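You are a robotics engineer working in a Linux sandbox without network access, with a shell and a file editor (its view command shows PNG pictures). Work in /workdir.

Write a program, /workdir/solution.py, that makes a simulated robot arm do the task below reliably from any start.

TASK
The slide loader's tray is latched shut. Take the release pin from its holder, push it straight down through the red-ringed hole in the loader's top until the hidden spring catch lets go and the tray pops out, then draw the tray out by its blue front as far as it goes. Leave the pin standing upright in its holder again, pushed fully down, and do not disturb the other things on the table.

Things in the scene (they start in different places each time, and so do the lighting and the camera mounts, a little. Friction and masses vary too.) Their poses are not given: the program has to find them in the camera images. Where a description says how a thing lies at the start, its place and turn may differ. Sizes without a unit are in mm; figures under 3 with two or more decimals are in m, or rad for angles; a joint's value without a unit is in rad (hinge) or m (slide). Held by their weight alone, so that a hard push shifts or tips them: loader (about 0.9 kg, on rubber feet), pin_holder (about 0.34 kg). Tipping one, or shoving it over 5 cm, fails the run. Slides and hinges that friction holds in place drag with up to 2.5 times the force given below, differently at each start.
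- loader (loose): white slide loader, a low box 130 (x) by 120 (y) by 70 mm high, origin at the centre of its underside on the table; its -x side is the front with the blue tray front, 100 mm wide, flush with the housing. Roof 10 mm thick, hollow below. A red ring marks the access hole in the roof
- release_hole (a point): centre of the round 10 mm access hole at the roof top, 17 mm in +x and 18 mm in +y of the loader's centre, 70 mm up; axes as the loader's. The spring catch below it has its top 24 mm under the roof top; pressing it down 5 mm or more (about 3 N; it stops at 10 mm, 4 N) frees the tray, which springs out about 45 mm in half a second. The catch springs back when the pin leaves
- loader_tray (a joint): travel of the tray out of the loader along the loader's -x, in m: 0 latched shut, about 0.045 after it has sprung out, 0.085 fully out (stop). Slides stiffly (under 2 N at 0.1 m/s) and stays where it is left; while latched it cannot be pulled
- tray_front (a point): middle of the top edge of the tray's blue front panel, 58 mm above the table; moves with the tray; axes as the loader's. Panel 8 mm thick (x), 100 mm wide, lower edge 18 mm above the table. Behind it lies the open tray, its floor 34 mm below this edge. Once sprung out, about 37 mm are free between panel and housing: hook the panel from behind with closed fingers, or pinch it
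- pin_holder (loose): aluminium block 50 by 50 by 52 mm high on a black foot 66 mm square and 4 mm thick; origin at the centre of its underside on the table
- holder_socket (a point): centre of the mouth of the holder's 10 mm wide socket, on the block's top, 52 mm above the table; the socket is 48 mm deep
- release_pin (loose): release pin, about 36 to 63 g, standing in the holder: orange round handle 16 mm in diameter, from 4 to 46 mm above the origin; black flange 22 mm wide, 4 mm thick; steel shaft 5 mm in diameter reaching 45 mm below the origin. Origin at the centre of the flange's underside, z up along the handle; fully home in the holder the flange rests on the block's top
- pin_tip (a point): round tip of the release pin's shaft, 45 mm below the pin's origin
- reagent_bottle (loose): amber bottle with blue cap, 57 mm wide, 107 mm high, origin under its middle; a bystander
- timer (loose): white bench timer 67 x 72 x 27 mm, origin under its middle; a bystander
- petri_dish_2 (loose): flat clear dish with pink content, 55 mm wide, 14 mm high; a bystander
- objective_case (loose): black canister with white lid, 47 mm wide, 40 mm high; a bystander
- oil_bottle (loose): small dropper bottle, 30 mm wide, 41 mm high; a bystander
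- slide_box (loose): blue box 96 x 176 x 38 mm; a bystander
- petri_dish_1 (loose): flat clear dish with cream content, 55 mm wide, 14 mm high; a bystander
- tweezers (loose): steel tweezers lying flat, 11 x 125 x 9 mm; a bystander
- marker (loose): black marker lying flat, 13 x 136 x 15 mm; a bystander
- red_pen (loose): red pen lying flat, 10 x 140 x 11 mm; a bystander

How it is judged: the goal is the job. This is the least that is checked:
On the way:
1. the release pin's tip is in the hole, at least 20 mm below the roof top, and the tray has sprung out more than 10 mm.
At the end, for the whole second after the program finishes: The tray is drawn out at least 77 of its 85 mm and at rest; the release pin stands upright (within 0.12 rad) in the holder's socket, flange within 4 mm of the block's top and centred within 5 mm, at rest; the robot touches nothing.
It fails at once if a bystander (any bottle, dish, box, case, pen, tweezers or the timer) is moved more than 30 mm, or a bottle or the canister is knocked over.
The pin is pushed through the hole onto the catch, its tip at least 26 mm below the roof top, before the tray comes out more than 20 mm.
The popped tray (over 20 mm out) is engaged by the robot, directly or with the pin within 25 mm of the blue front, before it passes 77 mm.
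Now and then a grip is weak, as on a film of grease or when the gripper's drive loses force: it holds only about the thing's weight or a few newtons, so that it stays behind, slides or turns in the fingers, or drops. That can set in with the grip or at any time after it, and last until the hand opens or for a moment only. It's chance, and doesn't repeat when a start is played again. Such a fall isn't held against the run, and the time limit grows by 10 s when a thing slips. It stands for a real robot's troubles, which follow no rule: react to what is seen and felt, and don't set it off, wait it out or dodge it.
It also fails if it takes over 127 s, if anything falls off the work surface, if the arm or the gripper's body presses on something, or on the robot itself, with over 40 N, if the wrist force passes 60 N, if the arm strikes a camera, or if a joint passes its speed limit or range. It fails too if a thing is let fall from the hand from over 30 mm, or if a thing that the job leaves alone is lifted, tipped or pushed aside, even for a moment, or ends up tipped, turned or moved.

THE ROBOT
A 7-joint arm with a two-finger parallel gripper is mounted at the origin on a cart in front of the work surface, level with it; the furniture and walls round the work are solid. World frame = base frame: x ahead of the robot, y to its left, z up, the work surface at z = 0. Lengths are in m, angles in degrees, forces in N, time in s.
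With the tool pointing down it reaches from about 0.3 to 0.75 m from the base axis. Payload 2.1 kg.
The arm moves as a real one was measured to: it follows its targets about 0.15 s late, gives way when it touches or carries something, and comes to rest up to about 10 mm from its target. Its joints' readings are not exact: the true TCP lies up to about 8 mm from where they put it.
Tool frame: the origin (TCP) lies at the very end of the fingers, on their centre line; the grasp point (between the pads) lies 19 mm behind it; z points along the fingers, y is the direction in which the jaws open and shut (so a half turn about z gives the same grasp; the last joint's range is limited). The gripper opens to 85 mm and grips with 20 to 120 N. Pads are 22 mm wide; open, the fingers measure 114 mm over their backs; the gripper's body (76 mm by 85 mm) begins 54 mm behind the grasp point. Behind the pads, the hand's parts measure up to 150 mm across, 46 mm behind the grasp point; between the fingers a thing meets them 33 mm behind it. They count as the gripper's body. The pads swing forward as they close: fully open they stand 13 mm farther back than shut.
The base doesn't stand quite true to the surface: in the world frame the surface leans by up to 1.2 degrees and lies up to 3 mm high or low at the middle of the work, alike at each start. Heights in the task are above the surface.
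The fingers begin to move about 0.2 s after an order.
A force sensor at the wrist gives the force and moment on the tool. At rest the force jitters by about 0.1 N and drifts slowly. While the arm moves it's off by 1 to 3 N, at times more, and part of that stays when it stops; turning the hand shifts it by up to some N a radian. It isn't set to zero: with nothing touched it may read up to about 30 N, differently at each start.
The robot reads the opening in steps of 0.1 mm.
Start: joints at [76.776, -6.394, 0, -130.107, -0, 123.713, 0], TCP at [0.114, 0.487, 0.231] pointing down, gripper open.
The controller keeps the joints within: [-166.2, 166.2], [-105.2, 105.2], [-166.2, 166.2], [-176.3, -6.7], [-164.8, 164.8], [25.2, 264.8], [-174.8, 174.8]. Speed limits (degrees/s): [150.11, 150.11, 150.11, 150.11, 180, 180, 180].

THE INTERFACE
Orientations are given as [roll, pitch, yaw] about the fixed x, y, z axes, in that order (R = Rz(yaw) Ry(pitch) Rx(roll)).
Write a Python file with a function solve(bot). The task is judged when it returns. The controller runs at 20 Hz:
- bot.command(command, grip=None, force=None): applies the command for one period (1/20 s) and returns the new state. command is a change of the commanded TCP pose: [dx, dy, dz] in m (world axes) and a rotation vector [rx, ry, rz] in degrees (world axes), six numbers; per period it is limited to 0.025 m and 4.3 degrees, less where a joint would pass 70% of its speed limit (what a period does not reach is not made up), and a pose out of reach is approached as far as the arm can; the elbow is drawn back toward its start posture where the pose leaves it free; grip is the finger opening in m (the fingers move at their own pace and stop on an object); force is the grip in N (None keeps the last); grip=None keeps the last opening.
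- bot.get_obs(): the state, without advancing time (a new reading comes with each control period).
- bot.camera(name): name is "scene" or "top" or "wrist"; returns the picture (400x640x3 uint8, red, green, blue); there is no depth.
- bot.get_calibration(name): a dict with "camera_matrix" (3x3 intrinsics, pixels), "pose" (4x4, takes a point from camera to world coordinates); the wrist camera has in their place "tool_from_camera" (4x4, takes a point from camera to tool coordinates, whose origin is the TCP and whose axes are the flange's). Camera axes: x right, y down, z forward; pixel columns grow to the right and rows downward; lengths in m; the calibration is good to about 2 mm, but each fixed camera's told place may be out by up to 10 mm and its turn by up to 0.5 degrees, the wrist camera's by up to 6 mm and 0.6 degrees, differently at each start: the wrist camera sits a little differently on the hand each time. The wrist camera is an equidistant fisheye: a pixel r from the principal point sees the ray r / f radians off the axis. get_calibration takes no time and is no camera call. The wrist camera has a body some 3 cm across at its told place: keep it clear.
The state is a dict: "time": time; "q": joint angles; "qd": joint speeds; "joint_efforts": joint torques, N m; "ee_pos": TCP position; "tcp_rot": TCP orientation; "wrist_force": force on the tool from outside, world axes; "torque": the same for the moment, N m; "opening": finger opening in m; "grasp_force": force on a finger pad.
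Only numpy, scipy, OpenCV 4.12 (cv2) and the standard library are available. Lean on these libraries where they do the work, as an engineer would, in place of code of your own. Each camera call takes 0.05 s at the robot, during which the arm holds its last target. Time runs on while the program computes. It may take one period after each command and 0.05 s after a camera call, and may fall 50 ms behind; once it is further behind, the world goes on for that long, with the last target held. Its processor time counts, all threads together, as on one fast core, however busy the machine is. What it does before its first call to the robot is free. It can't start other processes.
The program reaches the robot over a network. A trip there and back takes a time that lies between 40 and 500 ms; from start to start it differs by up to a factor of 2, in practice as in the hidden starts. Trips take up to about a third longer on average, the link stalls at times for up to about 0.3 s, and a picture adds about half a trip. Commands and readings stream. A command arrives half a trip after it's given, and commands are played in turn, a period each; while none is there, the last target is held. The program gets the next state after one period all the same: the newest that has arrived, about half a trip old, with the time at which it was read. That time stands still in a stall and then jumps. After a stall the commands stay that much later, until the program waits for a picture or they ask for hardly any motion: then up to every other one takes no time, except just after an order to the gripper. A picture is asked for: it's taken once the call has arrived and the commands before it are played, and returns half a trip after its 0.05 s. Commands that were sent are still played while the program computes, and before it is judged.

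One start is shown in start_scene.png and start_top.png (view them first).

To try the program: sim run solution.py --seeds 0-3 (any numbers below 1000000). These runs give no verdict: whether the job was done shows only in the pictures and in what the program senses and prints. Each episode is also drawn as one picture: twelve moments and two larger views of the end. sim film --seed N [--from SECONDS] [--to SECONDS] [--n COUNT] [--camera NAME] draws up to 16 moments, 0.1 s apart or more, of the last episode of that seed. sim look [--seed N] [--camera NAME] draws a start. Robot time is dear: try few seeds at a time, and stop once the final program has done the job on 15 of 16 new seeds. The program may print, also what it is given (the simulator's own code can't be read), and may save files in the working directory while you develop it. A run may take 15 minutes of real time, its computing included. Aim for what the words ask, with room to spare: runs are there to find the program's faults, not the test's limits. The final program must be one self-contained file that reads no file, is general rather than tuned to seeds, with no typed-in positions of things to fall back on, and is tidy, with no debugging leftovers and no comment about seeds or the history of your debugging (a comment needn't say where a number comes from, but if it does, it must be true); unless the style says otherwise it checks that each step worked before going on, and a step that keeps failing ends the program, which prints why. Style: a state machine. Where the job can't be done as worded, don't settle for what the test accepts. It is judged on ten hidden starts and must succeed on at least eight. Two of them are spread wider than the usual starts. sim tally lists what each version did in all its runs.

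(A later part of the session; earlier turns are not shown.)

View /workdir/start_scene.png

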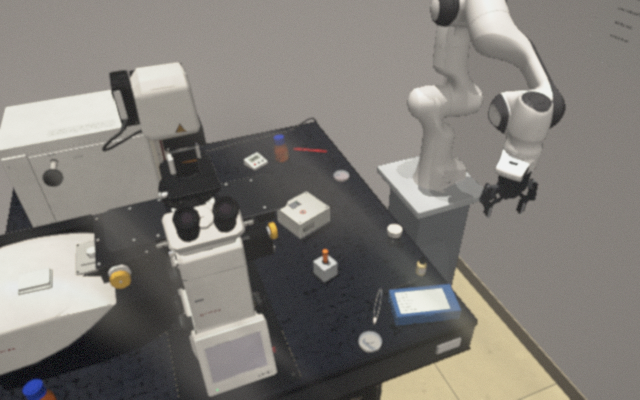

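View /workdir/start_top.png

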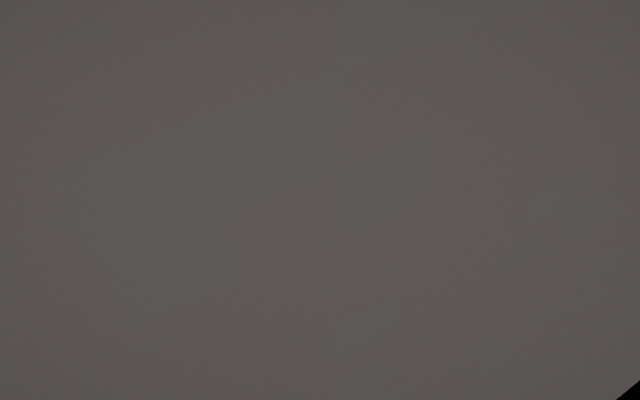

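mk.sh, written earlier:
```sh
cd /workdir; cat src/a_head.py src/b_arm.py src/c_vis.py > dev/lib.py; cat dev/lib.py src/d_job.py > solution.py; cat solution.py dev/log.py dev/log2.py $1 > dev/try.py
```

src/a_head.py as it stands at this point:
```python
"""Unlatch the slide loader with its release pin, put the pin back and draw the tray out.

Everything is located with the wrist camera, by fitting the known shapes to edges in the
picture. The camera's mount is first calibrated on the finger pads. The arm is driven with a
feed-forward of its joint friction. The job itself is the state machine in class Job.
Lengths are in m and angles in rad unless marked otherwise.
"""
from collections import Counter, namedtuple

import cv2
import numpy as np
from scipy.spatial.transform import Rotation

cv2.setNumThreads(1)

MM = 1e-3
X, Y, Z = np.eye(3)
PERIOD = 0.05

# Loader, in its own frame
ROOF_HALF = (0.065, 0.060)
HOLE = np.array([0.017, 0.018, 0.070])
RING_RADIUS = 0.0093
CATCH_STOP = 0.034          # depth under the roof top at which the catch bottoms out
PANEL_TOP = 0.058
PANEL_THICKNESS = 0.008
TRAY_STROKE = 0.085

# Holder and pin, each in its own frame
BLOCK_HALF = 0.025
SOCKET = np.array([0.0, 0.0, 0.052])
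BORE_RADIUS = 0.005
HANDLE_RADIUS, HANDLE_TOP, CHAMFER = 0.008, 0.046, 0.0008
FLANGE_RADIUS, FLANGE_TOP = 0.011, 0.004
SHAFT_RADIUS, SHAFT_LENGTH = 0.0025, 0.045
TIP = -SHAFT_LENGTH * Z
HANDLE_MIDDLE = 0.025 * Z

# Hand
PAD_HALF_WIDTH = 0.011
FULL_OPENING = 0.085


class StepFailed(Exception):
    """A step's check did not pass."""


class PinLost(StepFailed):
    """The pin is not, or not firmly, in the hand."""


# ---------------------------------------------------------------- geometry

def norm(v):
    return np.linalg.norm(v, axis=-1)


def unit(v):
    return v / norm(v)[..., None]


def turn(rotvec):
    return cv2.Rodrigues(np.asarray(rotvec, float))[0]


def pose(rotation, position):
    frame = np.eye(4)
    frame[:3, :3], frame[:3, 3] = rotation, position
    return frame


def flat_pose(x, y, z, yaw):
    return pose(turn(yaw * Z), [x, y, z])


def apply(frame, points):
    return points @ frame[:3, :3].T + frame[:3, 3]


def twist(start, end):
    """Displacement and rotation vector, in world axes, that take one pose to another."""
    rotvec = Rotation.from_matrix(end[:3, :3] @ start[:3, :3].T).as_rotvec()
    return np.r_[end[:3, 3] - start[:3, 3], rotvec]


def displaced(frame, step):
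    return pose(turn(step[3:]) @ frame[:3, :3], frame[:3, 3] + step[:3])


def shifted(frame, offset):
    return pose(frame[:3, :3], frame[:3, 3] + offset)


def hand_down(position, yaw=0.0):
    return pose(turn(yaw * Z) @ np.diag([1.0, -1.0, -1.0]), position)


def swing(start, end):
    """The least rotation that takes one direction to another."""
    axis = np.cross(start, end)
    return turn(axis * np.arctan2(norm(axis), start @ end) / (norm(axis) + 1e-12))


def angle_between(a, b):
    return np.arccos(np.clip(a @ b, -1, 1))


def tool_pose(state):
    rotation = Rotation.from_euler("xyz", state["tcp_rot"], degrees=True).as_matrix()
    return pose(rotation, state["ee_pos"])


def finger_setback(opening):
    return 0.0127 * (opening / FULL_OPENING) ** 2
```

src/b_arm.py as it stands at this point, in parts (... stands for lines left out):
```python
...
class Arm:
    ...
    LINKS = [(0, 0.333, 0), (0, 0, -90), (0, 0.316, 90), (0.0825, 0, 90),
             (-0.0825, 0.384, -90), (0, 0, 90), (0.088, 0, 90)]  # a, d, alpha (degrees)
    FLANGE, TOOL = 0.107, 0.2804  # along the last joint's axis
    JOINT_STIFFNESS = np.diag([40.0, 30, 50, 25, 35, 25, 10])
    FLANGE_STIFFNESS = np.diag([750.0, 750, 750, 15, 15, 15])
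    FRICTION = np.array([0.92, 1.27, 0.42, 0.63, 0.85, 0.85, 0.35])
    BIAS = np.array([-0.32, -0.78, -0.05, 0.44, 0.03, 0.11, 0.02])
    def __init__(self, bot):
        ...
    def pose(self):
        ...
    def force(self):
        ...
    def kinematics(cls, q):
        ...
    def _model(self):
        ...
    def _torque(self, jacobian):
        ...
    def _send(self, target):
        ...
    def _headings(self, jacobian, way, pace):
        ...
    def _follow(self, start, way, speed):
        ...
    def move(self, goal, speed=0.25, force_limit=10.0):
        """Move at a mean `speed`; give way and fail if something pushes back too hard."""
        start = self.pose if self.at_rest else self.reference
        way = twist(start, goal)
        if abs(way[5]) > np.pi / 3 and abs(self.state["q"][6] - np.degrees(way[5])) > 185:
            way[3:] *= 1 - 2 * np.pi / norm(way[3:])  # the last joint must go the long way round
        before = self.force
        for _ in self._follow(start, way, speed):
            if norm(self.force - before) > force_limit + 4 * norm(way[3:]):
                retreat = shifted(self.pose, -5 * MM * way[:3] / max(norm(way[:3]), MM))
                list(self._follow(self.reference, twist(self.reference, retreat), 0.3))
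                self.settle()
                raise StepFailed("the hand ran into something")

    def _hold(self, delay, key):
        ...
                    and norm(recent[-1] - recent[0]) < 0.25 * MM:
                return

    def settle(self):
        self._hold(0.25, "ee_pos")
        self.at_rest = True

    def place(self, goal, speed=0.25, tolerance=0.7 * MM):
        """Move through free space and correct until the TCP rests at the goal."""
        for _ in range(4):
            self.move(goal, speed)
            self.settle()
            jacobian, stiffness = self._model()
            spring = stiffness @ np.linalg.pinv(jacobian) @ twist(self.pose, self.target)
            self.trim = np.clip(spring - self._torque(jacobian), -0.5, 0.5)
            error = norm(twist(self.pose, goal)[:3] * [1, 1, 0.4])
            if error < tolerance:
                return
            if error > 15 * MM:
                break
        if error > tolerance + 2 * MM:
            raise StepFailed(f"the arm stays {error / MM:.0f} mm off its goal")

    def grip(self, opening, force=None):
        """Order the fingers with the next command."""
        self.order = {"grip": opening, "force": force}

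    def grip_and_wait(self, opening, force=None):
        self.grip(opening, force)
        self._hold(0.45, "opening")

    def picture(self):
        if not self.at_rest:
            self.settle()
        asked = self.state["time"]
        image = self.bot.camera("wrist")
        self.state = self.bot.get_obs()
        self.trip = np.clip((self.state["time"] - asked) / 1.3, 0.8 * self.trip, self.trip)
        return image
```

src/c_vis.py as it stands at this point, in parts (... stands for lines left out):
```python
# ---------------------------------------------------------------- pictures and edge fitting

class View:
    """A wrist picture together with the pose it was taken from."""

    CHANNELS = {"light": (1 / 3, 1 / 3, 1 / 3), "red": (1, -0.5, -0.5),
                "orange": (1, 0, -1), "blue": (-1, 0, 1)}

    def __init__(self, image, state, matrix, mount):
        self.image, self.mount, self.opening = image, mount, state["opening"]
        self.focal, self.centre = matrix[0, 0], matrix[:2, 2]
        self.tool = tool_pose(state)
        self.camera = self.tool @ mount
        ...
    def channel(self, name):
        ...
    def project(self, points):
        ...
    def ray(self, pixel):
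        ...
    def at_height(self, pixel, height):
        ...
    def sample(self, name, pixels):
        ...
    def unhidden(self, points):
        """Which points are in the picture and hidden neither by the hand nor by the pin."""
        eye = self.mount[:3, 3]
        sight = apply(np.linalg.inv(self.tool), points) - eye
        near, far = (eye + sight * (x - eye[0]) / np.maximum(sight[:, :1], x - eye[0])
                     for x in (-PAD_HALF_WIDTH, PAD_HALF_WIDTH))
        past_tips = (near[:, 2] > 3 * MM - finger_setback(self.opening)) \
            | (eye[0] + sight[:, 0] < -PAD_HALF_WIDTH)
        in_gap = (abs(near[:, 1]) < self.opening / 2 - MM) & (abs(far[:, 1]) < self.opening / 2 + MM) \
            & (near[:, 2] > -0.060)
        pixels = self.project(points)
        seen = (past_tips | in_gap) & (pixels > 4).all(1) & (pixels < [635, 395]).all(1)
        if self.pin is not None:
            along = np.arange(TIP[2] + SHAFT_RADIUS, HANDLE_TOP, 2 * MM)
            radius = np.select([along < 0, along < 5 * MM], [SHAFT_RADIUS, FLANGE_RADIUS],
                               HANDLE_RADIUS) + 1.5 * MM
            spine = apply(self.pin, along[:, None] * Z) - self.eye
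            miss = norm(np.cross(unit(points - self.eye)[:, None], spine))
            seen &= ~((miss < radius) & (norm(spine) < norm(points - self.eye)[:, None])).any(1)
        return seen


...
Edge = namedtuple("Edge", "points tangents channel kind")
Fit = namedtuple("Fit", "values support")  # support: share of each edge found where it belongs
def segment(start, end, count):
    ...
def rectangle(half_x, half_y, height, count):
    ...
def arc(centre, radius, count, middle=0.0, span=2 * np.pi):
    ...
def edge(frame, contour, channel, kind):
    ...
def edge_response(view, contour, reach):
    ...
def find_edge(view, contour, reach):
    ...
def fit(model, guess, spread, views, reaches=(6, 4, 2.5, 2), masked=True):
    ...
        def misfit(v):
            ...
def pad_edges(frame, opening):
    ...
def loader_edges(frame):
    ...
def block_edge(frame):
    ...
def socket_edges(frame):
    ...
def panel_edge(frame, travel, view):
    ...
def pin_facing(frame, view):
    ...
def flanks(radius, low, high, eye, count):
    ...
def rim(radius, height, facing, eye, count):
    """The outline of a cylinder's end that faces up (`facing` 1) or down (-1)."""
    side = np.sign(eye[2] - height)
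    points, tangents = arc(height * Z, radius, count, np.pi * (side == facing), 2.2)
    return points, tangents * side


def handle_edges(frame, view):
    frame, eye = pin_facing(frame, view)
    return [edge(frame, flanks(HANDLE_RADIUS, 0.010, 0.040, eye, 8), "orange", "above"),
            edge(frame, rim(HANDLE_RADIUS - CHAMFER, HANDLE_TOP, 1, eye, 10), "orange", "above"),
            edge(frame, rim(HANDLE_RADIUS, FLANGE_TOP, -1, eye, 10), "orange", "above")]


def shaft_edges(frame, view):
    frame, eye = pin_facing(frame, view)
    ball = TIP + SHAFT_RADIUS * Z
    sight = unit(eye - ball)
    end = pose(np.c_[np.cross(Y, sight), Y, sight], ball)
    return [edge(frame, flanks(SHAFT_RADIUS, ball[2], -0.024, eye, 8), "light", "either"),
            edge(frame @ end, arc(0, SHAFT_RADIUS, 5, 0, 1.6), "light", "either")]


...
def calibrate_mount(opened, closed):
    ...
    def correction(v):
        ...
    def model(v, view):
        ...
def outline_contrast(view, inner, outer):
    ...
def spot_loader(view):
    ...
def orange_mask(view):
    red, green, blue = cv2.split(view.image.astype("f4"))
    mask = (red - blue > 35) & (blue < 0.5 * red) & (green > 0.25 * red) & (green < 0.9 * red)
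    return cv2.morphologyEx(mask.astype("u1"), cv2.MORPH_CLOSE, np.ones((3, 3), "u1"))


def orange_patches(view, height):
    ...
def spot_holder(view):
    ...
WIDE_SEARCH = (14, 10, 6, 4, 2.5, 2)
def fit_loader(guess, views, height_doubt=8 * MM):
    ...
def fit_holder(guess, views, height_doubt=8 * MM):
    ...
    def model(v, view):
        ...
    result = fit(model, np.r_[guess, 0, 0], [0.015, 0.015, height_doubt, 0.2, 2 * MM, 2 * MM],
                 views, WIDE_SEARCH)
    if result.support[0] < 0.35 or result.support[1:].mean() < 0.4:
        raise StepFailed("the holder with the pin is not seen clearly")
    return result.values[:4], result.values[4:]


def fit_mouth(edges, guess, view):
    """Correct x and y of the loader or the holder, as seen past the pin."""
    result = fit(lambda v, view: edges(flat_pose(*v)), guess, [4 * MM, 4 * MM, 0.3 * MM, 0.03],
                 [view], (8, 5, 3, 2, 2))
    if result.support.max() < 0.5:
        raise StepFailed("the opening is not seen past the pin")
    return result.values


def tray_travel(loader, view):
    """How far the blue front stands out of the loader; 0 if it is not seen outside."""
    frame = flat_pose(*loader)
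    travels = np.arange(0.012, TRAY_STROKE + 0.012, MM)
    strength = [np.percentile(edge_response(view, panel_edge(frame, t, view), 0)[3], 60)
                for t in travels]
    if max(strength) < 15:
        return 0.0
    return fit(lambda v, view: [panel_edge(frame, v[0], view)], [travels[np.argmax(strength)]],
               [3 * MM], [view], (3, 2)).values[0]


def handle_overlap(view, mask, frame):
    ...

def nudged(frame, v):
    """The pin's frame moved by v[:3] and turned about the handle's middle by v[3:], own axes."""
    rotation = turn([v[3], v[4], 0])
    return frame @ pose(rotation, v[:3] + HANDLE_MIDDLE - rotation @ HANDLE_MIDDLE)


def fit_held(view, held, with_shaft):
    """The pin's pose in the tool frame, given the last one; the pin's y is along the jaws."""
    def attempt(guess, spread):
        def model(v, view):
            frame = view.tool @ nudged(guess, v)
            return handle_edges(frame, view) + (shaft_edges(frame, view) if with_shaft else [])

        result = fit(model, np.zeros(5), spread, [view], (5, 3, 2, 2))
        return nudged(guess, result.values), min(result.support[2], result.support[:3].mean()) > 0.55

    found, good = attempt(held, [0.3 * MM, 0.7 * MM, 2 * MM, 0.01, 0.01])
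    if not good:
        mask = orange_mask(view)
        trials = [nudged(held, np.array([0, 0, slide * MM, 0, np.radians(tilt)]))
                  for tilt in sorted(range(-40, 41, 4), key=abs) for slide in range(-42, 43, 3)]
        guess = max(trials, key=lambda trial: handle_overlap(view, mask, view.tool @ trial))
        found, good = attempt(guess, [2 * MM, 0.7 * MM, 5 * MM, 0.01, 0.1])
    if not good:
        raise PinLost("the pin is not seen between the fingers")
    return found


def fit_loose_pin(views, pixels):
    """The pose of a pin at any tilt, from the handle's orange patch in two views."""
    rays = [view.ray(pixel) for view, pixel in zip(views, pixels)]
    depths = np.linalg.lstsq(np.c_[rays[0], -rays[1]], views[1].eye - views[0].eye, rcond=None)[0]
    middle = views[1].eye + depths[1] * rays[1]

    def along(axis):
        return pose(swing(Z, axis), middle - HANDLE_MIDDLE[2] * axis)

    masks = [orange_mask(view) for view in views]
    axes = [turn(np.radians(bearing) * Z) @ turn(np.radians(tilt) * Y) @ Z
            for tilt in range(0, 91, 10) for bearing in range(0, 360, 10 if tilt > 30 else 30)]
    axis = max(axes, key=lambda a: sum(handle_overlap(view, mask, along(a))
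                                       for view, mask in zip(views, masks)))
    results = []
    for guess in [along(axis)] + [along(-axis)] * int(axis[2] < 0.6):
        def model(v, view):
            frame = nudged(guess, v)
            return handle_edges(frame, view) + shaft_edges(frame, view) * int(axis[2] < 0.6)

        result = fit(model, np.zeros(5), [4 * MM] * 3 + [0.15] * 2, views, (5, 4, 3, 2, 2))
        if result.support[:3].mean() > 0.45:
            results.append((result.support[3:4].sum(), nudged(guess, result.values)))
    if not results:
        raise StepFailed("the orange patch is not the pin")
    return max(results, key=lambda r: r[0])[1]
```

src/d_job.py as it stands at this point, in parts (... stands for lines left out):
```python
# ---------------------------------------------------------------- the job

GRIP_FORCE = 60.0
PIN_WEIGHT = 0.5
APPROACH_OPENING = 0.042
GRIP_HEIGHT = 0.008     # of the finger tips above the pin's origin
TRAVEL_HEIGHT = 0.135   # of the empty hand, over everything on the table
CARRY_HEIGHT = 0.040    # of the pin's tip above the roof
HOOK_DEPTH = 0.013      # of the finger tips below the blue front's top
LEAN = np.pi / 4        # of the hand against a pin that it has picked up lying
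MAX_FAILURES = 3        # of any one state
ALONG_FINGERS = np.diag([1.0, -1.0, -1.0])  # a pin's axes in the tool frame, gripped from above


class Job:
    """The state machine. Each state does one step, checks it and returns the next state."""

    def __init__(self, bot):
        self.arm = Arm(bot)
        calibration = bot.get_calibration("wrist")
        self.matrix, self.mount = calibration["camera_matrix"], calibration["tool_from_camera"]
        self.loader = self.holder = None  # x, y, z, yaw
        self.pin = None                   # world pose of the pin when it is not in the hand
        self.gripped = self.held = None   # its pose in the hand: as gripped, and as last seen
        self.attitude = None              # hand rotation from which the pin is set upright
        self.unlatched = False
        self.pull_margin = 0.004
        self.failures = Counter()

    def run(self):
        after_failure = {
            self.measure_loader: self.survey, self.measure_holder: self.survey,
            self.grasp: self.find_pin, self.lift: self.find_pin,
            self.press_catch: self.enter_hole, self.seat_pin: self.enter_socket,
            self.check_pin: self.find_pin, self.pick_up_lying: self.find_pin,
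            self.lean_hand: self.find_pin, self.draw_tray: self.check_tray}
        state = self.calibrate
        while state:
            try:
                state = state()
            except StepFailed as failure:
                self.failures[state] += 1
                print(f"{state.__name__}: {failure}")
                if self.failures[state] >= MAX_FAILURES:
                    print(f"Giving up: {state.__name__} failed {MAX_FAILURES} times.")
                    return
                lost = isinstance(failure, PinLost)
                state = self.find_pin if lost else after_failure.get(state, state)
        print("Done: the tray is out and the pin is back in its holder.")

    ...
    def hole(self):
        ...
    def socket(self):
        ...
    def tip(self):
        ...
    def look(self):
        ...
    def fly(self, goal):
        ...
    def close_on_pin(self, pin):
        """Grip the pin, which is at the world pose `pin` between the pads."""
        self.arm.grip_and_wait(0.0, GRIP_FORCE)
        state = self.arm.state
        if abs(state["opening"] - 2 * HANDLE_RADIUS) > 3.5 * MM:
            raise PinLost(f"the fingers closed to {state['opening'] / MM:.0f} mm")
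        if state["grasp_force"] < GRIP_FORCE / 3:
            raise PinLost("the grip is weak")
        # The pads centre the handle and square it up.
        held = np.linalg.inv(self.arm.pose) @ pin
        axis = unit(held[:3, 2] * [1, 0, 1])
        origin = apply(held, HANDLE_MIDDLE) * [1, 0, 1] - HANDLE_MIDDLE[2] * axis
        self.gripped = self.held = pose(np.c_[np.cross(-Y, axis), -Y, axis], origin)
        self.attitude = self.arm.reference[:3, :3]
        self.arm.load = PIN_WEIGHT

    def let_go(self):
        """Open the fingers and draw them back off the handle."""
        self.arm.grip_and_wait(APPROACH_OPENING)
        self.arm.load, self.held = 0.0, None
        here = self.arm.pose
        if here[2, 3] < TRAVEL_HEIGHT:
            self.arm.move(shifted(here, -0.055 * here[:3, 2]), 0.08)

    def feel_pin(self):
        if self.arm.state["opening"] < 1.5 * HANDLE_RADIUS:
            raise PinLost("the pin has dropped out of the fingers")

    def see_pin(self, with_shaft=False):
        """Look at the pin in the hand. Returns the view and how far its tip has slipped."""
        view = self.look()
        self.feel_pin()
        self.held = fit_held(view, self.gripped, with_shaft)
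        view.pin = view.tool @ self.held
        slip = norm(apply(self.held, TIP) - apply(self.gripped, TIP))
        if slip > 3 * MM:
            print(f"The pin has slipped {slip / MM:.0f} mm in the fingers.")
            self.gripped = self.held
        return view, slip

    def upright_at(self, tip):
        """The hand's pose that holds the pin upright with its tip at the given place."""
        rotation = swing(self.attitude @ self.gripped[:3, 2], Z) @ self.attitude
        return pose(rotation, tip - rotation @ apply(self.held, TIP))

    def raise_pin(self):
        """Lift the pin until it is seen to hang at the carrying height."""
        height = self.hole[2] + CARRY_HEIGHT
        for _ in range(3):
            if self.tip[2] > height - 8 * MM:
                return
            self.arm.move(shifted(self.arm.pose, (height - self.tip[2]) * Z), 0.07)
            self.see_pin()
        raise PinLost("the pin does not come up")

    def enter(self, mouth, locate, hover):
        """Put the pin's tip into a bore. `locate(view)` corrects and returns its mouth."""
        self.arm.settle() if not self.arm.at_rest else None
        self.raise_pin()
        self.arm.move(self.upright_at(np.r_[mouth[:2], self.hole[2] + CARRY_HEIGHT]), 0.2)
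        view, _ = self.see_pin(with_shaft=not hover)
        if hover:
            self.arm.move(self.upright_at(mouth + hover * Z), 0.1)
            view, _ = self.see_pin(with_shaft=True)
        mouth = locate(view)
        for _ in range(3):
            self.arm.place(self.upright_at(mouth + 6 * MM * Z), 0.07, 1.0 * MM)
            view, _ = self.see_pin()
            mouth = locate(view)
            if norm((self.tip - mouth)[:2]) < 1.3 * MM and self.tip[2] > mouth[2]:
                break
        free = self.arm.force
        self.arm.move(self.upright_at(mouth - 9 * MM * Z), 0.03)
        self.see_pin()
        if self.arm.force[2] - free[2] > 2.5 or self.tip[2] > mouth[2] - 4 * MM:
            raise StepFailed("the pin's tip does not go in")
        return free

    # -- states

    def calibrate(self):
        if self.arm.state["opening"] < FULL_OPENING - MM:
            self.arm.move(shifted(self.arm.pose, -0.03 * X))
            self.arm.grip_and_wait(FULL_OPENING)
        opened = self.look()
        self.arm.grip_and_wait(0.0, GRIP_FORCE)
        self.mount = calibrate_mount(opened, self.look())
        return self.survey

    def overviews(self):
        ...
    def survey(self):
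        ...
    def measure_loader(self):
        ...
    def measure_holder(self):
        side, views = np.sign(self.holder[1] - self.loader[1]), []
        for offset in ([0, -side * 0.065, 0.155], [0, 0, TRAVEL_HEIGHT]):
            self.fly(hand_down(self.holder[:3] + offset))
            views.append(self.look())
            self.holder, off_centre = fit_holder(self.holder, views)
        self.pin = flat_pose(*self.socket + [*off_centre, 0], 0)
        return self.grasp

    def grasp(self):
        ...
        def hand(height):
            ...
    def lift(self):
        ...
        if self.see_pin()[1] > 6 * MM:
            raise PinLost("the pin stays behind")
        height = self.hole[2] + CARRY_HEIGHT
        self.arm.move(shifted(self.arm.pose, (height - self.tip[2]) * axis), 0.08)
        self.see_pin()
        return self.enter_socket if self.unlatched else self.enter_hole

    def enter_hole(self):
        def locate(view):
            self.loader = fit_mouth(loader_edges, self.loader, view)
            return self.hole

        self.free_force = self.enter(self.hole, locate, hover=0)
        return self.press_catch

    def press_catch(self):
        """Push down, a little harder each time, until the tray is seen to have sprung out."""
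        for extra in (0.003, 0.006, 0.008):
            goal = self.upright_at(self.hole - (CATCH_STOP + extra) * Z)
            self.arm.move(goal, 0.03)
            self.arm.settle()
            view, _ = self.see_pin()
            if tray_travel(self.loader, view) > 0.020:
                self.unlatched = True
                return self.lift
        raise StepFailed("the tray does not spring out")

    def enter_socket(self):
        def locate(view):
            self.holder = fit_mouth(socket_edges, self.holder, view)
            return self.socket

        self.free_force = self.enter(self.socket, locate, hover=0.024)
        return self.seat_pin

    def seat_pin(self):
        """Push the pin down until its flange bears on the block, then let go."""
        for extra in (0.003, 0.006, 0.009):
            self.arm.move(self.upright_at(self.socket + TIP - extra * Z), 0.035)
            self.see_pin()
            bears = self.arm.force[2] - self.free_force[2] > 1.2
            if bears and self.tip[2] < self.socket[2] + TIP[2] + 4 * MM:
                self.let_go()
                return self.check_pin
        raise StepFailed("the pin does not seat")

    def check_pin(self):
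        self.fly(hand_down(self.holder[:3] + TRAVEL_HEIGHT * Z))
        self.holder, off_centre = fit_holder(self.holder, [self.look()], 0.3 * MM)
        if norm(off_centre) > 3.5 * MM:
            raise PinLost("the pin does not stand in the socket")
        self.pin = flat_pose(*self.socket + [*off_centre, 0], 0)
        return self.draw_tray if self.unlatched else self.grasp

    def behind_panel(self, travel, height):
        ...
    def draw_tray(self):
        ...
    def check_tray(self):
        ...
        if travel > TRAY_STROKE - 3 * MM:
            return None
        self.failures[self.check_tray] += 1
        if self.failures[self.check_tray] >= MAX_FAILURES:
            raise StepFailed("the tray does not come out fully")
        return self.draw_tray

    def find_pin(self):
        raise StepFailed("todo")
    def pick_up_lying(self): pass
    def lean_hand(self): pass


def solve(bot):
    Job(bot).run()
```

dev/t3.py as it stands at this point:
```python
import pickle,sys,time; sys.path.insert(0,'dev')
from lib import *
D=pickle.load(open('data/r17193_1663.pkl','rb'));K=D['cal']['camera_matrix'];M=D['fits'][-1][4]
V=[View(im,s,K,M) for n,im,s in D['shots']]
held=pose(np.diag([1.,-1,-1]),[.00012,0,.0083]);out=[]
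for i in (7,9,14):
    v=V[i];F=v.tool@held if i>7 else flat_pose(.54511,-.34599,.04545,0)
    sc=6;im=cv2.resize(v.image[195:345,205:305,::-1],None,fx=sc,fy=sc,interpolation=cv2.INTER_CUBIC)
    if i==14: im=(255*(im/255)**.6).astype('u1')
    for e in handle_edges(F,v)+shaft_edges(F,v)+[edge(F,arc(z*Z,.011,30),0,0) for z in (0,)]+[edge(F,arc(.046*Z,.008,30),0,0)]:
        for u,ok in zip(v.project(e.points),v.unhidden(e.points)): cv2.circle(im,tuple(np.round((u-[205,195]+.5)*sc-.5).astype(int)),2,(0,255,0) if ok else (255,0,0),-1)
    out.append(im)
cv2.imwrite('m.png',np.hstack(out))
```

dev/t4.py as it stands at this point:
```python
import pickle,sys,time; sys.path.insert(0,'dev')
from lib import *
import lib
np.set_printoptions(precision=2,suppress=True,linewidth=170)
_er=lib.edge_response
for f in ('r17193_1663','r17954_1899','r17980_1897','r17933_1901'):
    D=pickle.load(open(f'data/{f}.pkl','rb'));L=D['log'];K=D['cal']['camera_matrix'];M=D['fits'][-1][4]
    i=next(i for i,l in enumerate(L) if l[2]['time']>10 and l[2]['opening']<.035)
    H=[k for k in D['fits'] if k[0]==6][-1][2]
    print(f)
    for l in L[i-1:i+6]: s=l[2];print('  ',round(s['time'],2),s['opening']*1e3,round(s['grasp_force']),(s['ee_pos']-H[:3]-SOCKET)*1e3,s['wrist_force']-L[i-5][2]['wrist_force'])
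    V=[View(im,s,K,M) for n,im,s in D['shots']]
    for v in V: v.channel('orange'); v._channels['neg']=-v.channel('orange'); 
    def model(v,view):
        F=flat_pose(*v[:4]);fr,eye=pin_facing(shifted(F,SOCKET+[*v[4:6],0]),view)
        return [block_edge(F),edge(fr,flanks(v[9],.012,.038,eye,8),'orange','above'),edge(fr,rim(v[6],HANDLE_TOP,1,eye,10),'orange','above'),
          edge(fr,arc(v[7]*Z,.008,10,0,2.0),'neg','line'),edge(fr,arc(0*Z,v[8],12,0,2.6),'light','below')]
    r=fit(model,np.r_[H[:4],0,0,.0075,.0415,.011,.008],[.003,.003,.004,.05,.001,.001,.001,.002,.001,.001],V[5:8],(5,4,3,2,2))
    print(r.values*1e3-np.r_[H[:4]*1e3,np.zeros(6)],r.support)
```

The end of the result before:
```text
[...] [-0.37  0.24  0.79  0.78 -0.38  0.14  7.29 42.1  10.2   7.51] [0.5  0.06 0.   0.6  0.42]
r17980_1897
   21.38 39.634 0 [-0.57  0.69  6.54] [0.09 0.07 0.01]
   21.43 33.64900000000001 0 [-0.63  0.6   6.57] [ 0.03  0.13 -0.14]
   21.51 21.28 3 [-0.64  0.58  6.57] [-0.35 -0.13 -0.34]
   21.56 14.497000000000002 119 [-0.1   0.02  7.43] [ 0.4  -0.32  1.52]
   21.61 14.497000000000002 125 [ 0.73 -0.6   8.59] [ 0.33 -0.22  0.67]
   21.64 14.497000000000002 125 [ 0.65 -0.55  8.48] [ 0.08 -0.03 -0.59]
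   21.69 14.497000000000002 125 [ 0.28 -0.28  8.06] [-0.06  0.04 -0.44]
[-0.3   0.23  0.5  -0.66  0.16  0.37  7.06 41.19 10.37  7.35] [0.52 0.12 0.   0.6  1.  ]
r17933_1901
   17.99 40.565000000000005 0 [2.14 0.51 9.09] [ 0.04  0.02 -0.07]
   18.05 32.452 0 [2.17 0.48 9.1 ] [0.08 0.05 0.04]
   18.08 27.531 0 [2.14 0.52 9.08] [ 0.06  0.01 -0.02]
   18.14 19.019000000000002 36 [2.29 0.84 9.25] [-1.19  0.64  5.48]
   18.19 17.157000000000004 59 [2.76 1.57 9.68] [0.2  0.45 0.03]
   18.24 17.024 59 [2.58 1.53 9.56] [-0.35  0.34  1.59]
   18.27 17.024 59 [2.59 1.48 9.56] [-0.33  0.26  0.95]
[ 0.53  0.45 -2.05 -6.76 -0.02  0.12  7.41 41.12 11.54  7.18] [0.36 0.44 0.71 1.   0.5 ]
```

```bash
cd /workdir; python3 - <<'E'
def sub(s,a,b):
    assert a in s,a
    return s.replace(a,b)
def between(s,a,b,new):
    i=s.index(a);j=s.index(b,i);return s[:i]+new+s[j:]
s=open('src/a_head.py').read()
s=sub(s,"HANDLE_RADIUS, HANDLE_TOP, CHAMFER = 0.008, 0.046, 0.0008","HANDLE_RADIUS, HANDLE_TOP = 0.008, 0.046\nCAP_RADIUS, GROOVE_HEIGHT = 0.0073, 0.0416")
open('src/a_head.py','w').write(s)

s=open('src/b_arm.py').read()
s=sub(s,'''    def picture(self):''','''    def close_gently(self, width, force):
        """Shut the fingers on a thing of the given width, slowly over the last stretch."""
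        for opening in width + np.arange(9, -2, -1.2) * MM:
            self.grip(opening, force)
            self._send(self.target)
        self.grip_and_wait(0.0, force)

    def picture(self):''')
s=sub(s,"def place(self, goal, speed=0.25, tolerance=0.7 * MM):\n        \"\"\"Move through free space and correct until the TCP rests at the goal.\"\"\"\n        for _ in range(4):","def place(self, goal, speed, tolerance):\n        \"\"\"Move through free space and correct until the TCP rests at the goal.\"\"\"\n        for _ in range(4):")
s=sub(s,'''        self._hold(0.25, "ee_pos")
''','''        if not self.at_rest:
            self._hold(0.25, "ee_pos")
''')
s=sub(s,'''        if not self.at_rest:
            self.settle()
        asked''','''        self.settle()
        asked''')
open('src/b_arm.py','w').write(s)

s=open('src/c_vis.py').read()
s=sub(s,'''"orange": (1, 0, -1), "blue"''','''"orange": (1, 0, -1), "blue"''')
s=sub(s,"near[:, 2] > -0.060","near[:, 2] > -0.064")
s=between(s,"def handle_edges","def shaft_edges",'''def handle_edges(frame, view):
    """The handle's flanks, its cap, the dark groove under the cap, and the flange."""
    frame, eye = pin_facing(frame, view)
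    groove = arc(GROOVE_HEIGHT * Z, HANDLE_RADIUS, 12, 0, 1.8)
    return [edge(frame, flanks(HANDLE_RADIUS, 0.012, 0.038, eye, 8), "orange", "above"),
            edge(frame, rim(CAP_RADIUS, HANDLE_TOP, 1, eye, 10), "orange", "above"),
            edge(frame, groove, "blue", "line"),
            edge(frame, rim(FLANGE_RADIUS, 0, -1, eye, 12), "light", "below")]


''')
s=sub(s,"mask = (red - blue > 35) & (blue < 0.5 * red) & (green > 0.25 * red) & (green < 0.9 * red)","mask = (red - blue > 35) & (blue < 0.5 * red) & (green - blue > 0.15 * red) & (green < 0.9 * red)")
s=between(s,"def fit_mouth","def tray_travel",'''def fit_mouth(edges, guess, views, height_doubt=0.3 * MM):
    """Correct the place of the loader or the holder, as seen past the pin."""
    result = fit(lambda v, view: edges(flat_pose(*v)), guess, [5 * MM, 5 * MM, height_doubt, 0.03],
                 views, (10, 6, 4, 2.5, 2))
    if result.support.max() < 0.5:
        raise StepFailed("the opening is not seen past the pin")
    return result.values


''')
s=between(s,"def fit_held","def fit_loose_pin",'''def fit_held(view, held, with_shaft):
    """The pin's pose in the tool frame, given the last one; the pin's y is along the jaws."""
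    def attempt(guess, spread, reaches):
        def model(v, view):
            frame = view.tool @ nudged(guess, v)
            return handle_edges(frame, view) + (shaft_edges(frame, view) if with_shaft else [])

        result = fit(model, np.zeros(5), spread, [view], reaches)
        return nudged(guess, result.values), result.support

    found, support = attempt(held, [0.4 * MM, 0.7 * MM, 2 * MM, 0.01, 0.01], (5, 3, 2, 2))
    if support[1:3].min() < 0.5 or with_shaft and support[3:].min() < 0.35:
        mask = orange_mask(view)
        trials = [nudged(held, np.array([0, 0, slide * MM, 0, np.radians(tilt)]))
                  for tilt in range(-30, 31, 5) for slide in range(-39, 22, 3)]
        guess = max(trials, key=lambda trial: handle_overlap(view, mask, view.tool @ trial)
                    - 0.3 * angle_between(trial[:3, 2], held[:3, 2]))
        wide = attempt(guess, [1.5 * MM, 0.7 * MM, 5 * MM, 0.01, 0.08], (8, 5, 3, 2, 2))
        if wide[1].sum() > support.sum() + 0.3:
            found, support = wide
    if support[:3].mean() < 0.5:
        raise PinLost("the pin is not seen between the fingers")
    return found


def crossing(views, pixels):
    """Where the rays through a pixel of each of two views meet, and by how much they miss."""
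    rays = [view.ray(pixel) for view, pixel in zip(views, pixels)]
    depths = np.linalg.lstsq(np.c_[rays[0], -rays[1]], views[1].eye - views[0].eye, rcond=None)[0]
    first, second = (view.eye + depth * ray for view, depth, ray in zip(views, depths, rays))
    return second, norm(second - first)


''')
s=between(s,"def fit_loose_pin","    def along",'''def fit_loose_pin(views, middle):
    """The pose of a pin at any tilt, from two views and the place of its handle's middle."""
''')
s=sub(s,"result.support[3:4].sum()","result.support[3:5].sum()")
open('src/c_vis.py','w').write(s)

s=open('src/d_job.py').read()
s=sub(s,"GRIP_HEIGHT = 0.008 ","GRIP_HEIGHT = 0.012 ")
s=sub(s,"        self.unlatched = False\n","        self.tip_seen = False             # whether the tip itself was measured in this grip\n        self.free_force = None            # wrist force with the pin hanging free\n        self.unlatched = False\n")
s=sub(s,"self.arm.grip_and_wait(0.0, GRIP_FORCE)\n        state =","self.arm.close_gently(2 * HANDLE_RADIUS, GRIP_FORCE)\n        state =")
s=sub(s,"        self.arm.load = PIN_WEIGHT\n","        self.arm.load, self.tip_seen = PIN_WEIGHT, False\n")
s=between(s,"    def feel_pin","    def upright_at",'''    def see_pin(self, with_shaft=False):
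        """Look at the pin in the hand. Returns the view and how far its tip has slipped."""
        view = self.look()
        if view.opening < 1.4 * HANDLE_RADIUS:
            raise PinLost("the pin has dropped out of the fingers")
        view.opening = max(view.opening, 2 * HANDLE_RADIUS + MM)
        self.held = fit_held(view, self.gripped, with_shaft)
        view.pin = view.tool @ self.held
        slip = norm(apply(self.held, TIP) - apply(self.gripped, TIP))
        if slip > 3 * MM:
            print(f"The pin has shifted {slip / MM:.0f} mm in the fingers.")
            self.tip_seen = False
        if with_shaft or slip > 3 * MM:
            self.gripped, self.tip_seen = self.held, with_shaft
        return view, slip

''')
s=between(s,"    def enter(self","    # -- states",'''    def enter(self, mouth, locate, misses):
        """Put the pin's tip into a bore. `locate(views)` corrects and returns its mouth."""
        self.arm.settle()
        self.raise_pin()
        height = self.hole[2] + CARRY_HEIGHT
        self.arm.move(self.upright_at(np.r_[mouth[:2], height]), 0.2)
        over_plain_face = height - mouth[2] < 0.045  # so that the shaft stands out
        views = [self.see_pin(with_shaft=over_plain_face)[0]]
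        mouth = locate(views)
        if not self.tip_seen:
            self.arm.move(self.upright_at(mouth + 0.024 * Z), 0.1)
            views.append(self.see_pin(with_shaft=True)[0])
            mouth = locate(views)
        self.arm.move(self.upright_at(mouth + 7 * MM * Z), 0.07)
        views.append(self.see_pin()[0])
        mouth = locate(views)
        # A miss most likely lies along the line of sight, so later tries aim to either side.
        sight = unit((mouth - views[-1].eye) * [1, 1, 0])
        aim = mouth + [0, 2.2 * MM, -2.2 * MM][misses % 3] * sight
        if norm((self.tip - aim)[:2]) > 0.9 * MM:
            self.arm.place(self.upright_at(aim + 5 * MM * Z), 0.07, 0.9 * MM)
        self.free_force = self.arm.force
        self.arm.move(self.upright_at(aim - 9 * MM * Z), 0.03)
        self.see_pin()
        if self.arm.force[2] - self.free_force[2] > 2.5 or self.tip[2] > mouth[2] - 4 * MM:
            raise StepFailed("the pin's tip does not go in")

''')
s=between(s,"    def enter_hole","    def press_catch",'''    def enter_hole(self):
        def locate(views):
            self.loader = fit_mouth(loader_edges, self.loader, views[-1:])
            return self.hole

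        self.enter(self.hole, locate, self.failures[self.enter_hole])
        return self.press_catch

''')
s=sub(s,"            self.arm.settle()\n            view, _ = self.see_pin()","            view, _ = self.see_pin()")
s=between(s,"    def enter_socket","    def seat_pin",'''    def enter_socket(self):
        def locate(views):
            if self.attitude[2, 2] > -0.9:  # a leaning arm reads heights differently
                self.holder = fit_mouth(socket_edges, self.holder, views, 4 * MM)
            self.holder = fit_mouth(socket_edges, self.holder, views[-1:])
            return self.socket

        self.enter(self.socket, locate, self.failures[self.enter_socket])
        return self.seat_pin

''')
s=sub(s,'''                self.let_go()
                return self.check_pin''','''                leaning = self.attitude[2, 2] > -0.9
                self.let_go()
                return self.measure_holder if leaning else self.check_pin''')
s=sub(s,'''        self.pin = flat_pose(*self.socket + [*off_centre, 0], 0)
        return self.grasp
''','''        self.pin = flat_pose(*self.socket + [*off_centre, 0], 0)
        return self.draw_tray if self.unlatched else self.grasp
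''')
s=sub(s,"self.measure_holder: self.survey,","self.measure_holder: self.survey,")
s=between(s,"    def find_pin","def solve",'''    def find_pin(self):
        """Look for the pin, first round the hand and then everywhere, and see how it lies."""
        self.arm.settle()
        self.let_go()
        near = self.arm.pose[:3, 3].copy()

        def lookouts():
            self.arm.grip(FULL_OPENING)
            self.fly(hand_down([np.clip(near[0] + 0.03, 0.4, 0.58), near[1], 0.24]))
            yield self.look()
            yield from self.overviews()

        for view in lookouts():
            patches = orange_patches(view, SOCKET[2] + HANDLE_MIDDLE[2])
            for pixel, point in sorted(patches, key=lambda patch: norm(patch[1] - near))[:2]:
                if norm((point - self.socket)[:2]) < 6 * MM and not self.failures[self.check_pin]:
                    return self.check_pin
                self.pin = self.study(view, pixel)
                if self.pin is None:
                    continue
                if norm(self.pin[:3, 3] - self.socket) < 6 * MM:
                    return self.measure_holder
                standing = angle_between(self.pin[:3, 2], Z) < np.radians(35)
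                return self.grasp if standing else self.pick_up_lying
        raise StepFailed("the pin is nowhere to be seen")

    def study(self, first, pixel):
        """The pose of the pin, if that is what the orange patch at the pixel is, or None."""
        middle = first.at_height(pixel, 0.04)
        views, pixels = [first], [pixel]
        for offset in (-0.04, 0.04):
            side = offset * np.sign(middle[1] - first.eye[1])
            self.fly(hand_down([min(middle[0] + 0.02, 0.62), middle[1] + side, 0.16]))
            view = self.look()
            matches = [(*crossing([views[-1], view], [pixels[-1], patch]), patch)
                       for patch, _ in orange_patches(view, middle[2])]
            matches = [m for m in matches if m[1] < 0.015 and norm(m[0] - middle) < 0.12]
            if not matches:
                return None
            middle, _, patch = min(matches, key=lambda m: m[1])
            views, pixels = views + [view], pixels + [patch]
        return fit_loose_pin(views[1:], middle)

    def pick_up_lying(self):
        """Grip the lying pin's handle from above, its tip to the camera's side."""
        middle, axis = apply(self.pin, HANDLE_MIDDLE), self.pin[:3, 2]
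        bearing = np.arctan2(middle[1], middle[0])
        yaw = (np.arctan2(axis[1], axis[0]) - bearing + np.pi) % (2 * np.pi) - np.pi
        yaw = bearing + np.clip(yaw, -WRIST_RANGE, WRIST_RANGE)
        self.arm.grip(APPROACH_OPENING)
        self.fly(hand_down([*middle[:2], max(TRAVEL_HEIGHT, middle[2] + 0.05)], yaw))
        self.arm.move(hand_down(middle + 0.035 * Z, yaw), 0.1, 6.0)
        result = fit(lambda v, view: handle_edges(shifted(self.pin, v), view), np.zeros(3),
                     [5 * MM, 5 * MM, 0.3 * MM], [self.look()], WIDE_SEARCH)
        if result.support[:3].mean() < 0.4:
            raise PinLost("the pin no longer lies where it was seen")
        self.pin = shifted(self.pin, result.values)
        self.arm.move(hand_down(apply(self.pin, HANDLE_MIDDLE) - 5 * MM * Z, yaw), 0.05, 6.0)
        self.arm.settle()
        self.close_on_pin(self.pin)
        return self.lean_hand

    def lean_hand(self):
        """Lay the pin on the loader's roof and, keeping it caged, take it again at a lean.

        Leaning the hand as far the other way then stands the pin upright.
        """
        side = np.sign(self.holder[1] - self.loader[1])
        down = hand_down(np.zeros(3), side * np.pi / 2)[:3, :3]
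        roof = apply(flat_pose(*self.loader), np.array([-0.025, 0, HOLE[2]])) + side * 0.02 * Y
        lying = roof + (HANDLE_RADIUS + FLANGE_RADIUS) / 2 * Z

        def level_at(middle):
            rotation = swing(down @ self.held[:3, 2], side * Y) @ down
            return pose(rotation, middle - rotation @ apply(self.held, HANDLE_MIDDLE))

        self.fly(level_at(lying + 0.055 * Z))
        self.see_pin()
        self.arm.move(level_at(lying - MM * Z), 0.06)
        self.arm.settle()
        self.arm.grip_and_wait(2 * HANDLE_RADIUS + 5 * MM)
        self.arm.load, self.held = 0.0, None
        leaning, corner = down @ turn(-LEAN * Y), PAD_HALF_WIDTH * np.sin(LEAN) * Z
        self.arm.move(pose(leaning, roof + corner + 3 * MM * Z), 0.15)
        self.arm.settle()
        self.arm.move(pose(leaning, roof + corner - 2 * MM * Z), 0.03)
        self.arm.settle()
        middle = np.r_[lying[:2], self.arm.pose[2, 3] + (lying - roof - corner)[2]]
        self.close_on_pin(pose(swing(Z, side * Y), middle - HANDLE_MIDDLE[2] * side * Y))
        self.arm.move(shifted(self.arm.pose, 0.02 * Z), 0.08)
        self.see_pin(with_shaft=True)
        self.attitude, self.tip_seen = down @ turn(LEAN * Y), False
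        self.arm.move(shifted(self.arm.pose, 0.09 * Z), 0.15)
        self.arm.move(self.upright_at(np.r_[(roof + self.socket)[:2] / 2, roof[2] + CARRY_HEIGHT]))
        return self.enter_socket


''')
s=sub(s,"MAX_FAILURES = 3 ","WRIST_RANGE = np.radians(160)\nMAX_FAILURES = 3 ")
open('src/d_job.py','w').write(s)
s=open('src/c_vis.py').read()
s=sub(s,'''    if not results:
        raise StepFailed("the orange patch is not the pin")
    return max(results, key=lambda r: r[0])[1]''','''    return max(results, key=lambda r: r[0])[1] if results else None''')
s=sub(s,"and the place of its handle's middle.\"\"\"","and its handle's middle, or None.\"\"\"")
open('src/c_vis.py','w').write(s)
E
sh mk.sh
cat > dev/t5.py <<'E'
import pickle,sys,time; sys.path.insert(0,'dev')
import lib
from lib import *
np.set_printoptions(precision=2,suppress=True,linewidth=170)
_f=lib.fit
def f(*a,**k):
    r=_f(*a,**k);print('    ',r.values*1e3,r.support);return r
lib.fit=f
for n in ('r17193_1663','r17954_1899','r17980_1897','r17933_1901'):
    D=pickle.load(open(f'data/{n}.pkl','rb'));K=D['cal']['camera_matrix'];M=D['fits'][-1][4];print(n)
    V=[View(im,s,K,M) for n,im,s in D['shots']]
    H=spot_holder(V[2]);H,_=fit_holder(H,V[5:6]);H,off=fit_holder(H,V[5:7]);pin=flat_pose(*(H[:3]+SOCKET+[*off,0]),0)
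    r=lib.fit(lambda v, view: handle_edges(shifted(pin, v), view), np.zeros(3),[2 * MM, 2 * MM, 0.1 * MM], [V[7]], (8, 5, 3, 2));pin=shifted(pin,r.values)
    s=next(l[2] for l in D['log'][::-1] if l[2]['opening']<.02 and l[2]['time']<next(k[2]['time'] for k in D['log'] if k[2]['time']>10 and k[2]['opening']<.02)+.25)
    held=np.linalg.inv(tool_pose(s))@pin;held[1,3]=0;print(' prior tip',apply(held,TIP)*1e3)
    for i,w in((8,0),(9,0),(10,1),(11,0)):
        V[i].opening=.017;print(' ',i,apply(fit_held(V[i],held,w),TIP)*1e3)
    px=[min(orange_patches(V[i],.07),key=lambda p:norm(p[1]-pin[:3,3]))[0] for i in(5,6)];m,miss=crossing(V[5:7],px)
    t=time.time();P=fit_loose_pin(V[5:7],m);print(' loose',(P[:3,3]-pin[:3,3])*1e3,P[:3,2],time.time()-t)
E
python3 dev/t5.py
```

```text
r17193_1663
     [ 543.73 -346.39   -5.78 -124.37    0.11   -0.22] [0.88 0.5  1.   1.   1.  ]
     [ 543.75 -346.42   -5.79 -122.16    0.02   -0.05] [0.88 0.81 1.   1.   1.  ]
     [ 0.56  0.69 -0.02] [1.  0.8 1.  1. ]
 prior tip [-1.   -0.05 52.94]
     [ 0.11 -0.53  0.33 -0.62 -6.57] [1.   0.67 1.   1.  ]
  8 [-0.43  0.52 52.61]
     [ 0.11 -0.47  0.25 -0.16 -5.19] [1.   0.44 1.   1.  ]
     [ 0.22 -0.5   0.17  0.27 -9.44] [1.   0.44 1.   1.  ]
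  9 [-0.52  0.43 52.69]
     [ 0.12 -0.51  0.29 -2.66 -4.58] [1. 1. 1. 1. 1. 1.]
  10 [-0.57  0.64 52.65]
     [ 0.11 -0.49  0.32 -0.95 -5.55] [1. 1. 1. 1.]
  11 [-0.5   0.51 52.61]
     [ -0.29   0.08  -2.68  -2.83 -14.25] [0.75 1.   1.   1.  ]
 loose [-0.57 -0.55  1.13] [-0.01  0.    1.  ] 0.389315128326416
r17954_1899
     [ 504.39 -258.34   -5.24 -548.64   -0.18   -0.26] [0.9  0.69 1.   1.   1.  ]
     [ 504.11 -257.82   -4.24 -546.01   -0.25   -0.21] [0.95 0.56 1.   1.   1.  ]
     [ 0.64  1.41 -0.02] [0.5 1.  1.  1. ]
 prior tip [-0.47  0.01 57.13]
     [-0.11 -0.43 -0.63 -0.18 -7.67] [1.  1.  1.  0.4]
  8 [-0.04  0.45 57.76]
     [-0.14 -0.47 -0.65 -1.98 -5.47] [1.  1.  1.  0.4]
  9 [-0.22  0.61 57.77]
     [  0.16  -0.69  -0.65 -13.28 -20.93] [0.88 1.   1.   1.   1.   1.  ]
  10 [ 1.15  1.63 57.75]
     [-0.15 -0.45 -0.63 -0.04 -6.73] [0.88 1.   1.   0.3 ]
  11 [-0.15  0.46 57.76]
     [  0.05  -0.09  -3.32  -4.18 -19.06] [0.62 1.   1.   1.  ]
 loose [-0.36 -1.28  1.06] [-0.02  0.    1.  ] 0.357663631439209
r17980_1897
     [ 515.5  -405.02   -5.7  -401.97    0.24    0.13] [0.9  0.75 1.   1.   1.  ]
     [ 514.92 -404.2    -3.84 -401.28    0.03    0.14] [0.93 0.81 1.   1.   1.  ]
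     [-0.09  1.28 -0.01] [0.56 1.   1.   0.  ]
 prior tip [-0.64 -0.24 54.54]
     [0.28 0.43 1.6  0.59 2.99] [1.   0.89 1.   0.  ]
  8 [-0.57 -0.71 52.94]
     [ 0.25  0.4   2.07 -3.96  3.4 ] [1.   0.12 1.   1.  ]
     [  1.37  -0.03  -0.24  -3.16 101.18] [1.   0.44 1.   1.  ]
  9 [-0.23  0.01 54.65]
     [ 0.36  0.28  1.75 -9.8   5.06] [1.   0.38 1.   1.   1.   1.  ]
     [ 1.89 -0.28 -1.   -6.23 14.25] [1.   0.89 1.   1.   1.   1.  ]
  10 [ 0.25  0.47 55.54]
     [ 0.32  0.35  1.88 -2.17  1.58] [1.   0.33 1.   1.  ]
     [ 1.72 -0.17 -0.74 -1.48 13.31] [1.   0.89 1.   1.  ]
  11 [ 0.15  0.03 55.28]
     [ -1.03   0.37  -2.86  77.1  128.91] [0.75 1.   1.   1.  ]
 loose [ 0.46 -1.36  1.08] [-0.02  0.01  1.  ] 0.3549187183380127
r17933_1901
     [ 379.68  200.8    -4.16 -557.96   -0.37   -0.07] [1.  0.5 0.9 1.  1. ]
     [ 379.68  200.95   -5.02 -553.87   -0.68    0.21] [0.82 0.62 0.7  1.   1.  ]
     [0.05 1.45 0.  ] [0.88 1.   1.   1.  ]
 prior tip [-3.34 -0.04 54.5 ]
     [-0.17 -0.87  0.77  3.51 -5.94] [0.88 1.   1.   1.  ]
  8 [-3.09  0.58 53.73]
     [-0.21 -0.85  0.74  4.57 -3.83] [0.88 1.   1.   1.  ]
  9 [-3.28  0.49 53.76]
     [ -0.15  -0.83   0.74   6.49 -10.9 ] [0.88 1.   1.   1.   1.   1.  ]
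  10 [-2.73  0.33 53.75]
     [-0.15 -0.87  0.63  2.59 -6.82] [0.88 1.   1.   1.  ]
  11 [-3.01  0.64 53.86]
     [ -0.09   0.25  -3.36   0.31 -17.44] [0.62 0.9  1.   1.  ]
 loose [ 0.33 -1.49  0.61] [-0.02 -0.    1.  ] 0.4554934501647949
```

```bash
cd /workdir; python3 - <<'E'
s=open('src/c_vis.py').read()
s=s.replace("if support[1:3].min() < 0.5 or with_shaft and support[3:].min() < 0.35:","if support[2:].min() < 0.5:").replace("support.sum() + 0.3","support.sum() + 0.8")
open('src/c_vis.py','w').write(s)
E
sh mk.sh; sim run dev/try.py --seeds 7-10
```

```text
seed 7: ran (76.67 s, 0.18 s of it while the program computed)
  peaks (forces smoothed over 0.04 s; joint_speed as a share of its limit): {'wrist_N': 5.95, 'joint_speed': 0.33}
  printed:
    [0.0-2.1] calibrate #1 
    [2.1-6.1] survey #2 
    [6.1-10.3] measure_loader #4 L[ 506.02   77.32   -2.07 -228.55]
    [10.3-15.9] measure_holder #6 H[ 536.16 -423.66   -2.75  385.35]
    [15.9-19.8] grasp #7 
    grasp: the grip is weak
    [19.8-24.1] find_pin #8  pin[ 535.8  -422.56   49.24] [0. 0. 1.]
    [24.1-26.1] check_pin #9 H[ 536.74 -423.66   -2.82  377.51] off[-0.1  -0.07  0.  ]
    [26.1-29.7] grasp #10  tip-in-tool[-0.61  0.   55.95]
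    [29.7-33.7] lift #12  tip-in-tool[-0.21 -0.37 55.84]
    [33.7-41.2] enter_hole #15 L[ 504.88   78.28   -1.81 -228.73] tip-in-tool[ 1.3   0.08 55.73] rel[ -0.36   0.27 -10.18] F[-0.12 -0.07 -0.08]
    [41.2-43.2] press_catch #16  tip-in-tool[ 1.01  0.05 55.63] rel[ -0.18   0.1  -32.61] F[-1.26 -0.38  6.27]
    [43.2-47.1] lift #18  tip-in-tool[ 1.37  0.07 55.67]
    [47.1-55.1] enter_socket #21 H[ 535.82 -423.53   -2.78  377.22] tip-in-tool[ 1.35  0.04 55.79] rel[ -0.61   0.44 -10.12] F[-0.03 -0.11 -0.01]
    [55.1-58.9] seat_pin #22 
    [58.9-60.9] check_pin #23 H[ 536.3  -423.58   -2.82  373.97] off[-1.55 -0.05  0.  ]
    [60.9-71.2] draw_tray #24 
    The tray is 85 mm out.
    [71.2-75.2] check_tray #25 L[ 506.06   76.89   -1.69 -230.41]
    Done: the tray is out and the pin is back in its holder.
    saved r18539_2077
seed 8: ran (63.89 s, 0.12 s of it while the program computed)
  peaks (forces smoothed over 0.04 s; joint_speed as a share of its limit): {'wrist_N': 7.99, 'joint_speed': 0.41}
  printed:
    [0.0-1.9] calibrate #1 
    [1.9-6.5] survey #2 
    [6.5-11.4] measure_loader #4 L[600.94  67.87   0.95 216.91]
    [11.4-15.2] measure_holder #6 H[ 459.05  145.83   -4.71 -169.07]
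    [15.2-20.3] grasp #7  tip-in-tool[-0.62  0.   58.04]
    The pin has shifted 4 mm in the fingers.
    [20.3-24.2] lift #9  tip-in-tool[-0.38  0.75 61.99]
    [24.2-31.7] enter_hole #12 L[600.24  68.5    0.81 217.56] tip-in-tool[-0.21  0.43 61.37] rel[ -0.48   0.02 -10.09] F[0.01 0.04 0.13]
    [31.7-33.7] press_catch #13  tip-in-tool[-0.09  0.48 61.62] rel[ -0.56  -0.25 -33.78] F[-0.43 -0.03  3.  ]
    [33.7-37.0] lift #15  tip-in-tool[-0.13  0.38 61.29]
    [37.0-44.7] enter_socket #18 H[ 457.76  145.66   -4.64 -161.47] tip-in-tool[-0.15  0.43 61.43] rel[ -0.39  -0.24 -10.19] F[0.07 0.04 0.1 ]
    [44.7-48.4] seat_pin #19 
    [48.4-50.0] check_pin #20 H[ 458.54  145.96   -4.58 -160.53] off[-0.52 -1.23  0.  ]
    [50.0-58.6] draw_tray #21 
    The tray is 85 mm out.
    [58.6-62.4] check_tray #22 L[601.04  67.37   0.79 218.53]
    Done: the tray is out and the pin is back in its holder.
    saved r18508_2080
seed 9: ran (13.24 s)
  peaks (forces smoothed over 0.04 s; joint_speed as a share of its limit): {'wrist_N': 1.28, 'joint_speed': 0.07}
  printed:
    [0.0-2.2] calibrate #1 
    calibrate: the finger pads are not seen where they belong
    [2.2-7.0] calibrate #3 
    calibrate: the finger pads are not seen where they belong
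    [7.0-11.8] calibrate #5 
    calibrate: the finger pads are not seen where they belong
    Giving up: calibrate failed 3 times.
    saved r18325_2081
seed 10: ran (66.07 s, 0.05 s of it while the program computed)
  peaks (forces smoothed over 0.04 s; joint_speed as a share of its limit): {'wrist_N': 5.87, 'joint_speed': 0.38}
  printed:
    [0.0-2.1] calibrate #1 
    [2.1-6.2] survey #2 
    [6.2-12.1] measure_loader #4 L[ 577.6  -163.91   -3.53 -293.49]
    [12.1-16.8] measure_holder #6 H[ 410.45 -412.13   -4.11  404.29]
    [16.8-21.3] grasp #7  tip-in-tool[-0.34  0.   56.56]
    [21.3-25.2] lift #9  tip-in-tool[ 0.27 -0.22 56.6 ]
    [25.2-32.1] enter_hole #12 L[ 577.32 -162.86   -3.19 -293.04] tip-in-tool[ 1.21  0.46 56.79] rel[-0.01  1.04 -9.71] F[ 0.07  0.04 -0.05]
    [32.1-34.2] press_catch #13  tip-in-tool[ 1.22  0.54 56.68] rel[  0.22   1.37 -33.02] F[-0.66  0.35  5.44]
    [34.2-37.9] lift #15  tip-in-tool[ 1.25  0.47 56.74]
    [37.9-45.5] enter_socket #18 H[ 411.08 -411.52   -4.11  398.24] tip-in-tool[ 1.28  0.43 56.73] rel[ 0.19  0.99 -9.91] F[0.06 0.16 0.11]
    [45.5-49.3] seat_pin #19 
    [49.3-51.2] check_pin #20 H[ 411.16 -411.97   -4.2   401.62] off[-1.32  0.11  0.  ]
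    [51.2-60.6] draw_tray #21 
    The tray is 85 mm out.
    [60.6-64.6] check_tray #22 L[ 577.35 -164.69   -3.08 -293.03]
    Done: the tray is out and the pin is back in its holder.
    saved r18502_2078
seed 7 drawn, picture: /workdir/pics/film_12_7.png
seed 8 drawn, picture: /workdir/pics/film_12_8.png
seed 9 drawn, picture: /workdir/pics/film_12_9.png
seed 10 drawn, picture: /workdir/pics/film_12_10.png
4 run
```

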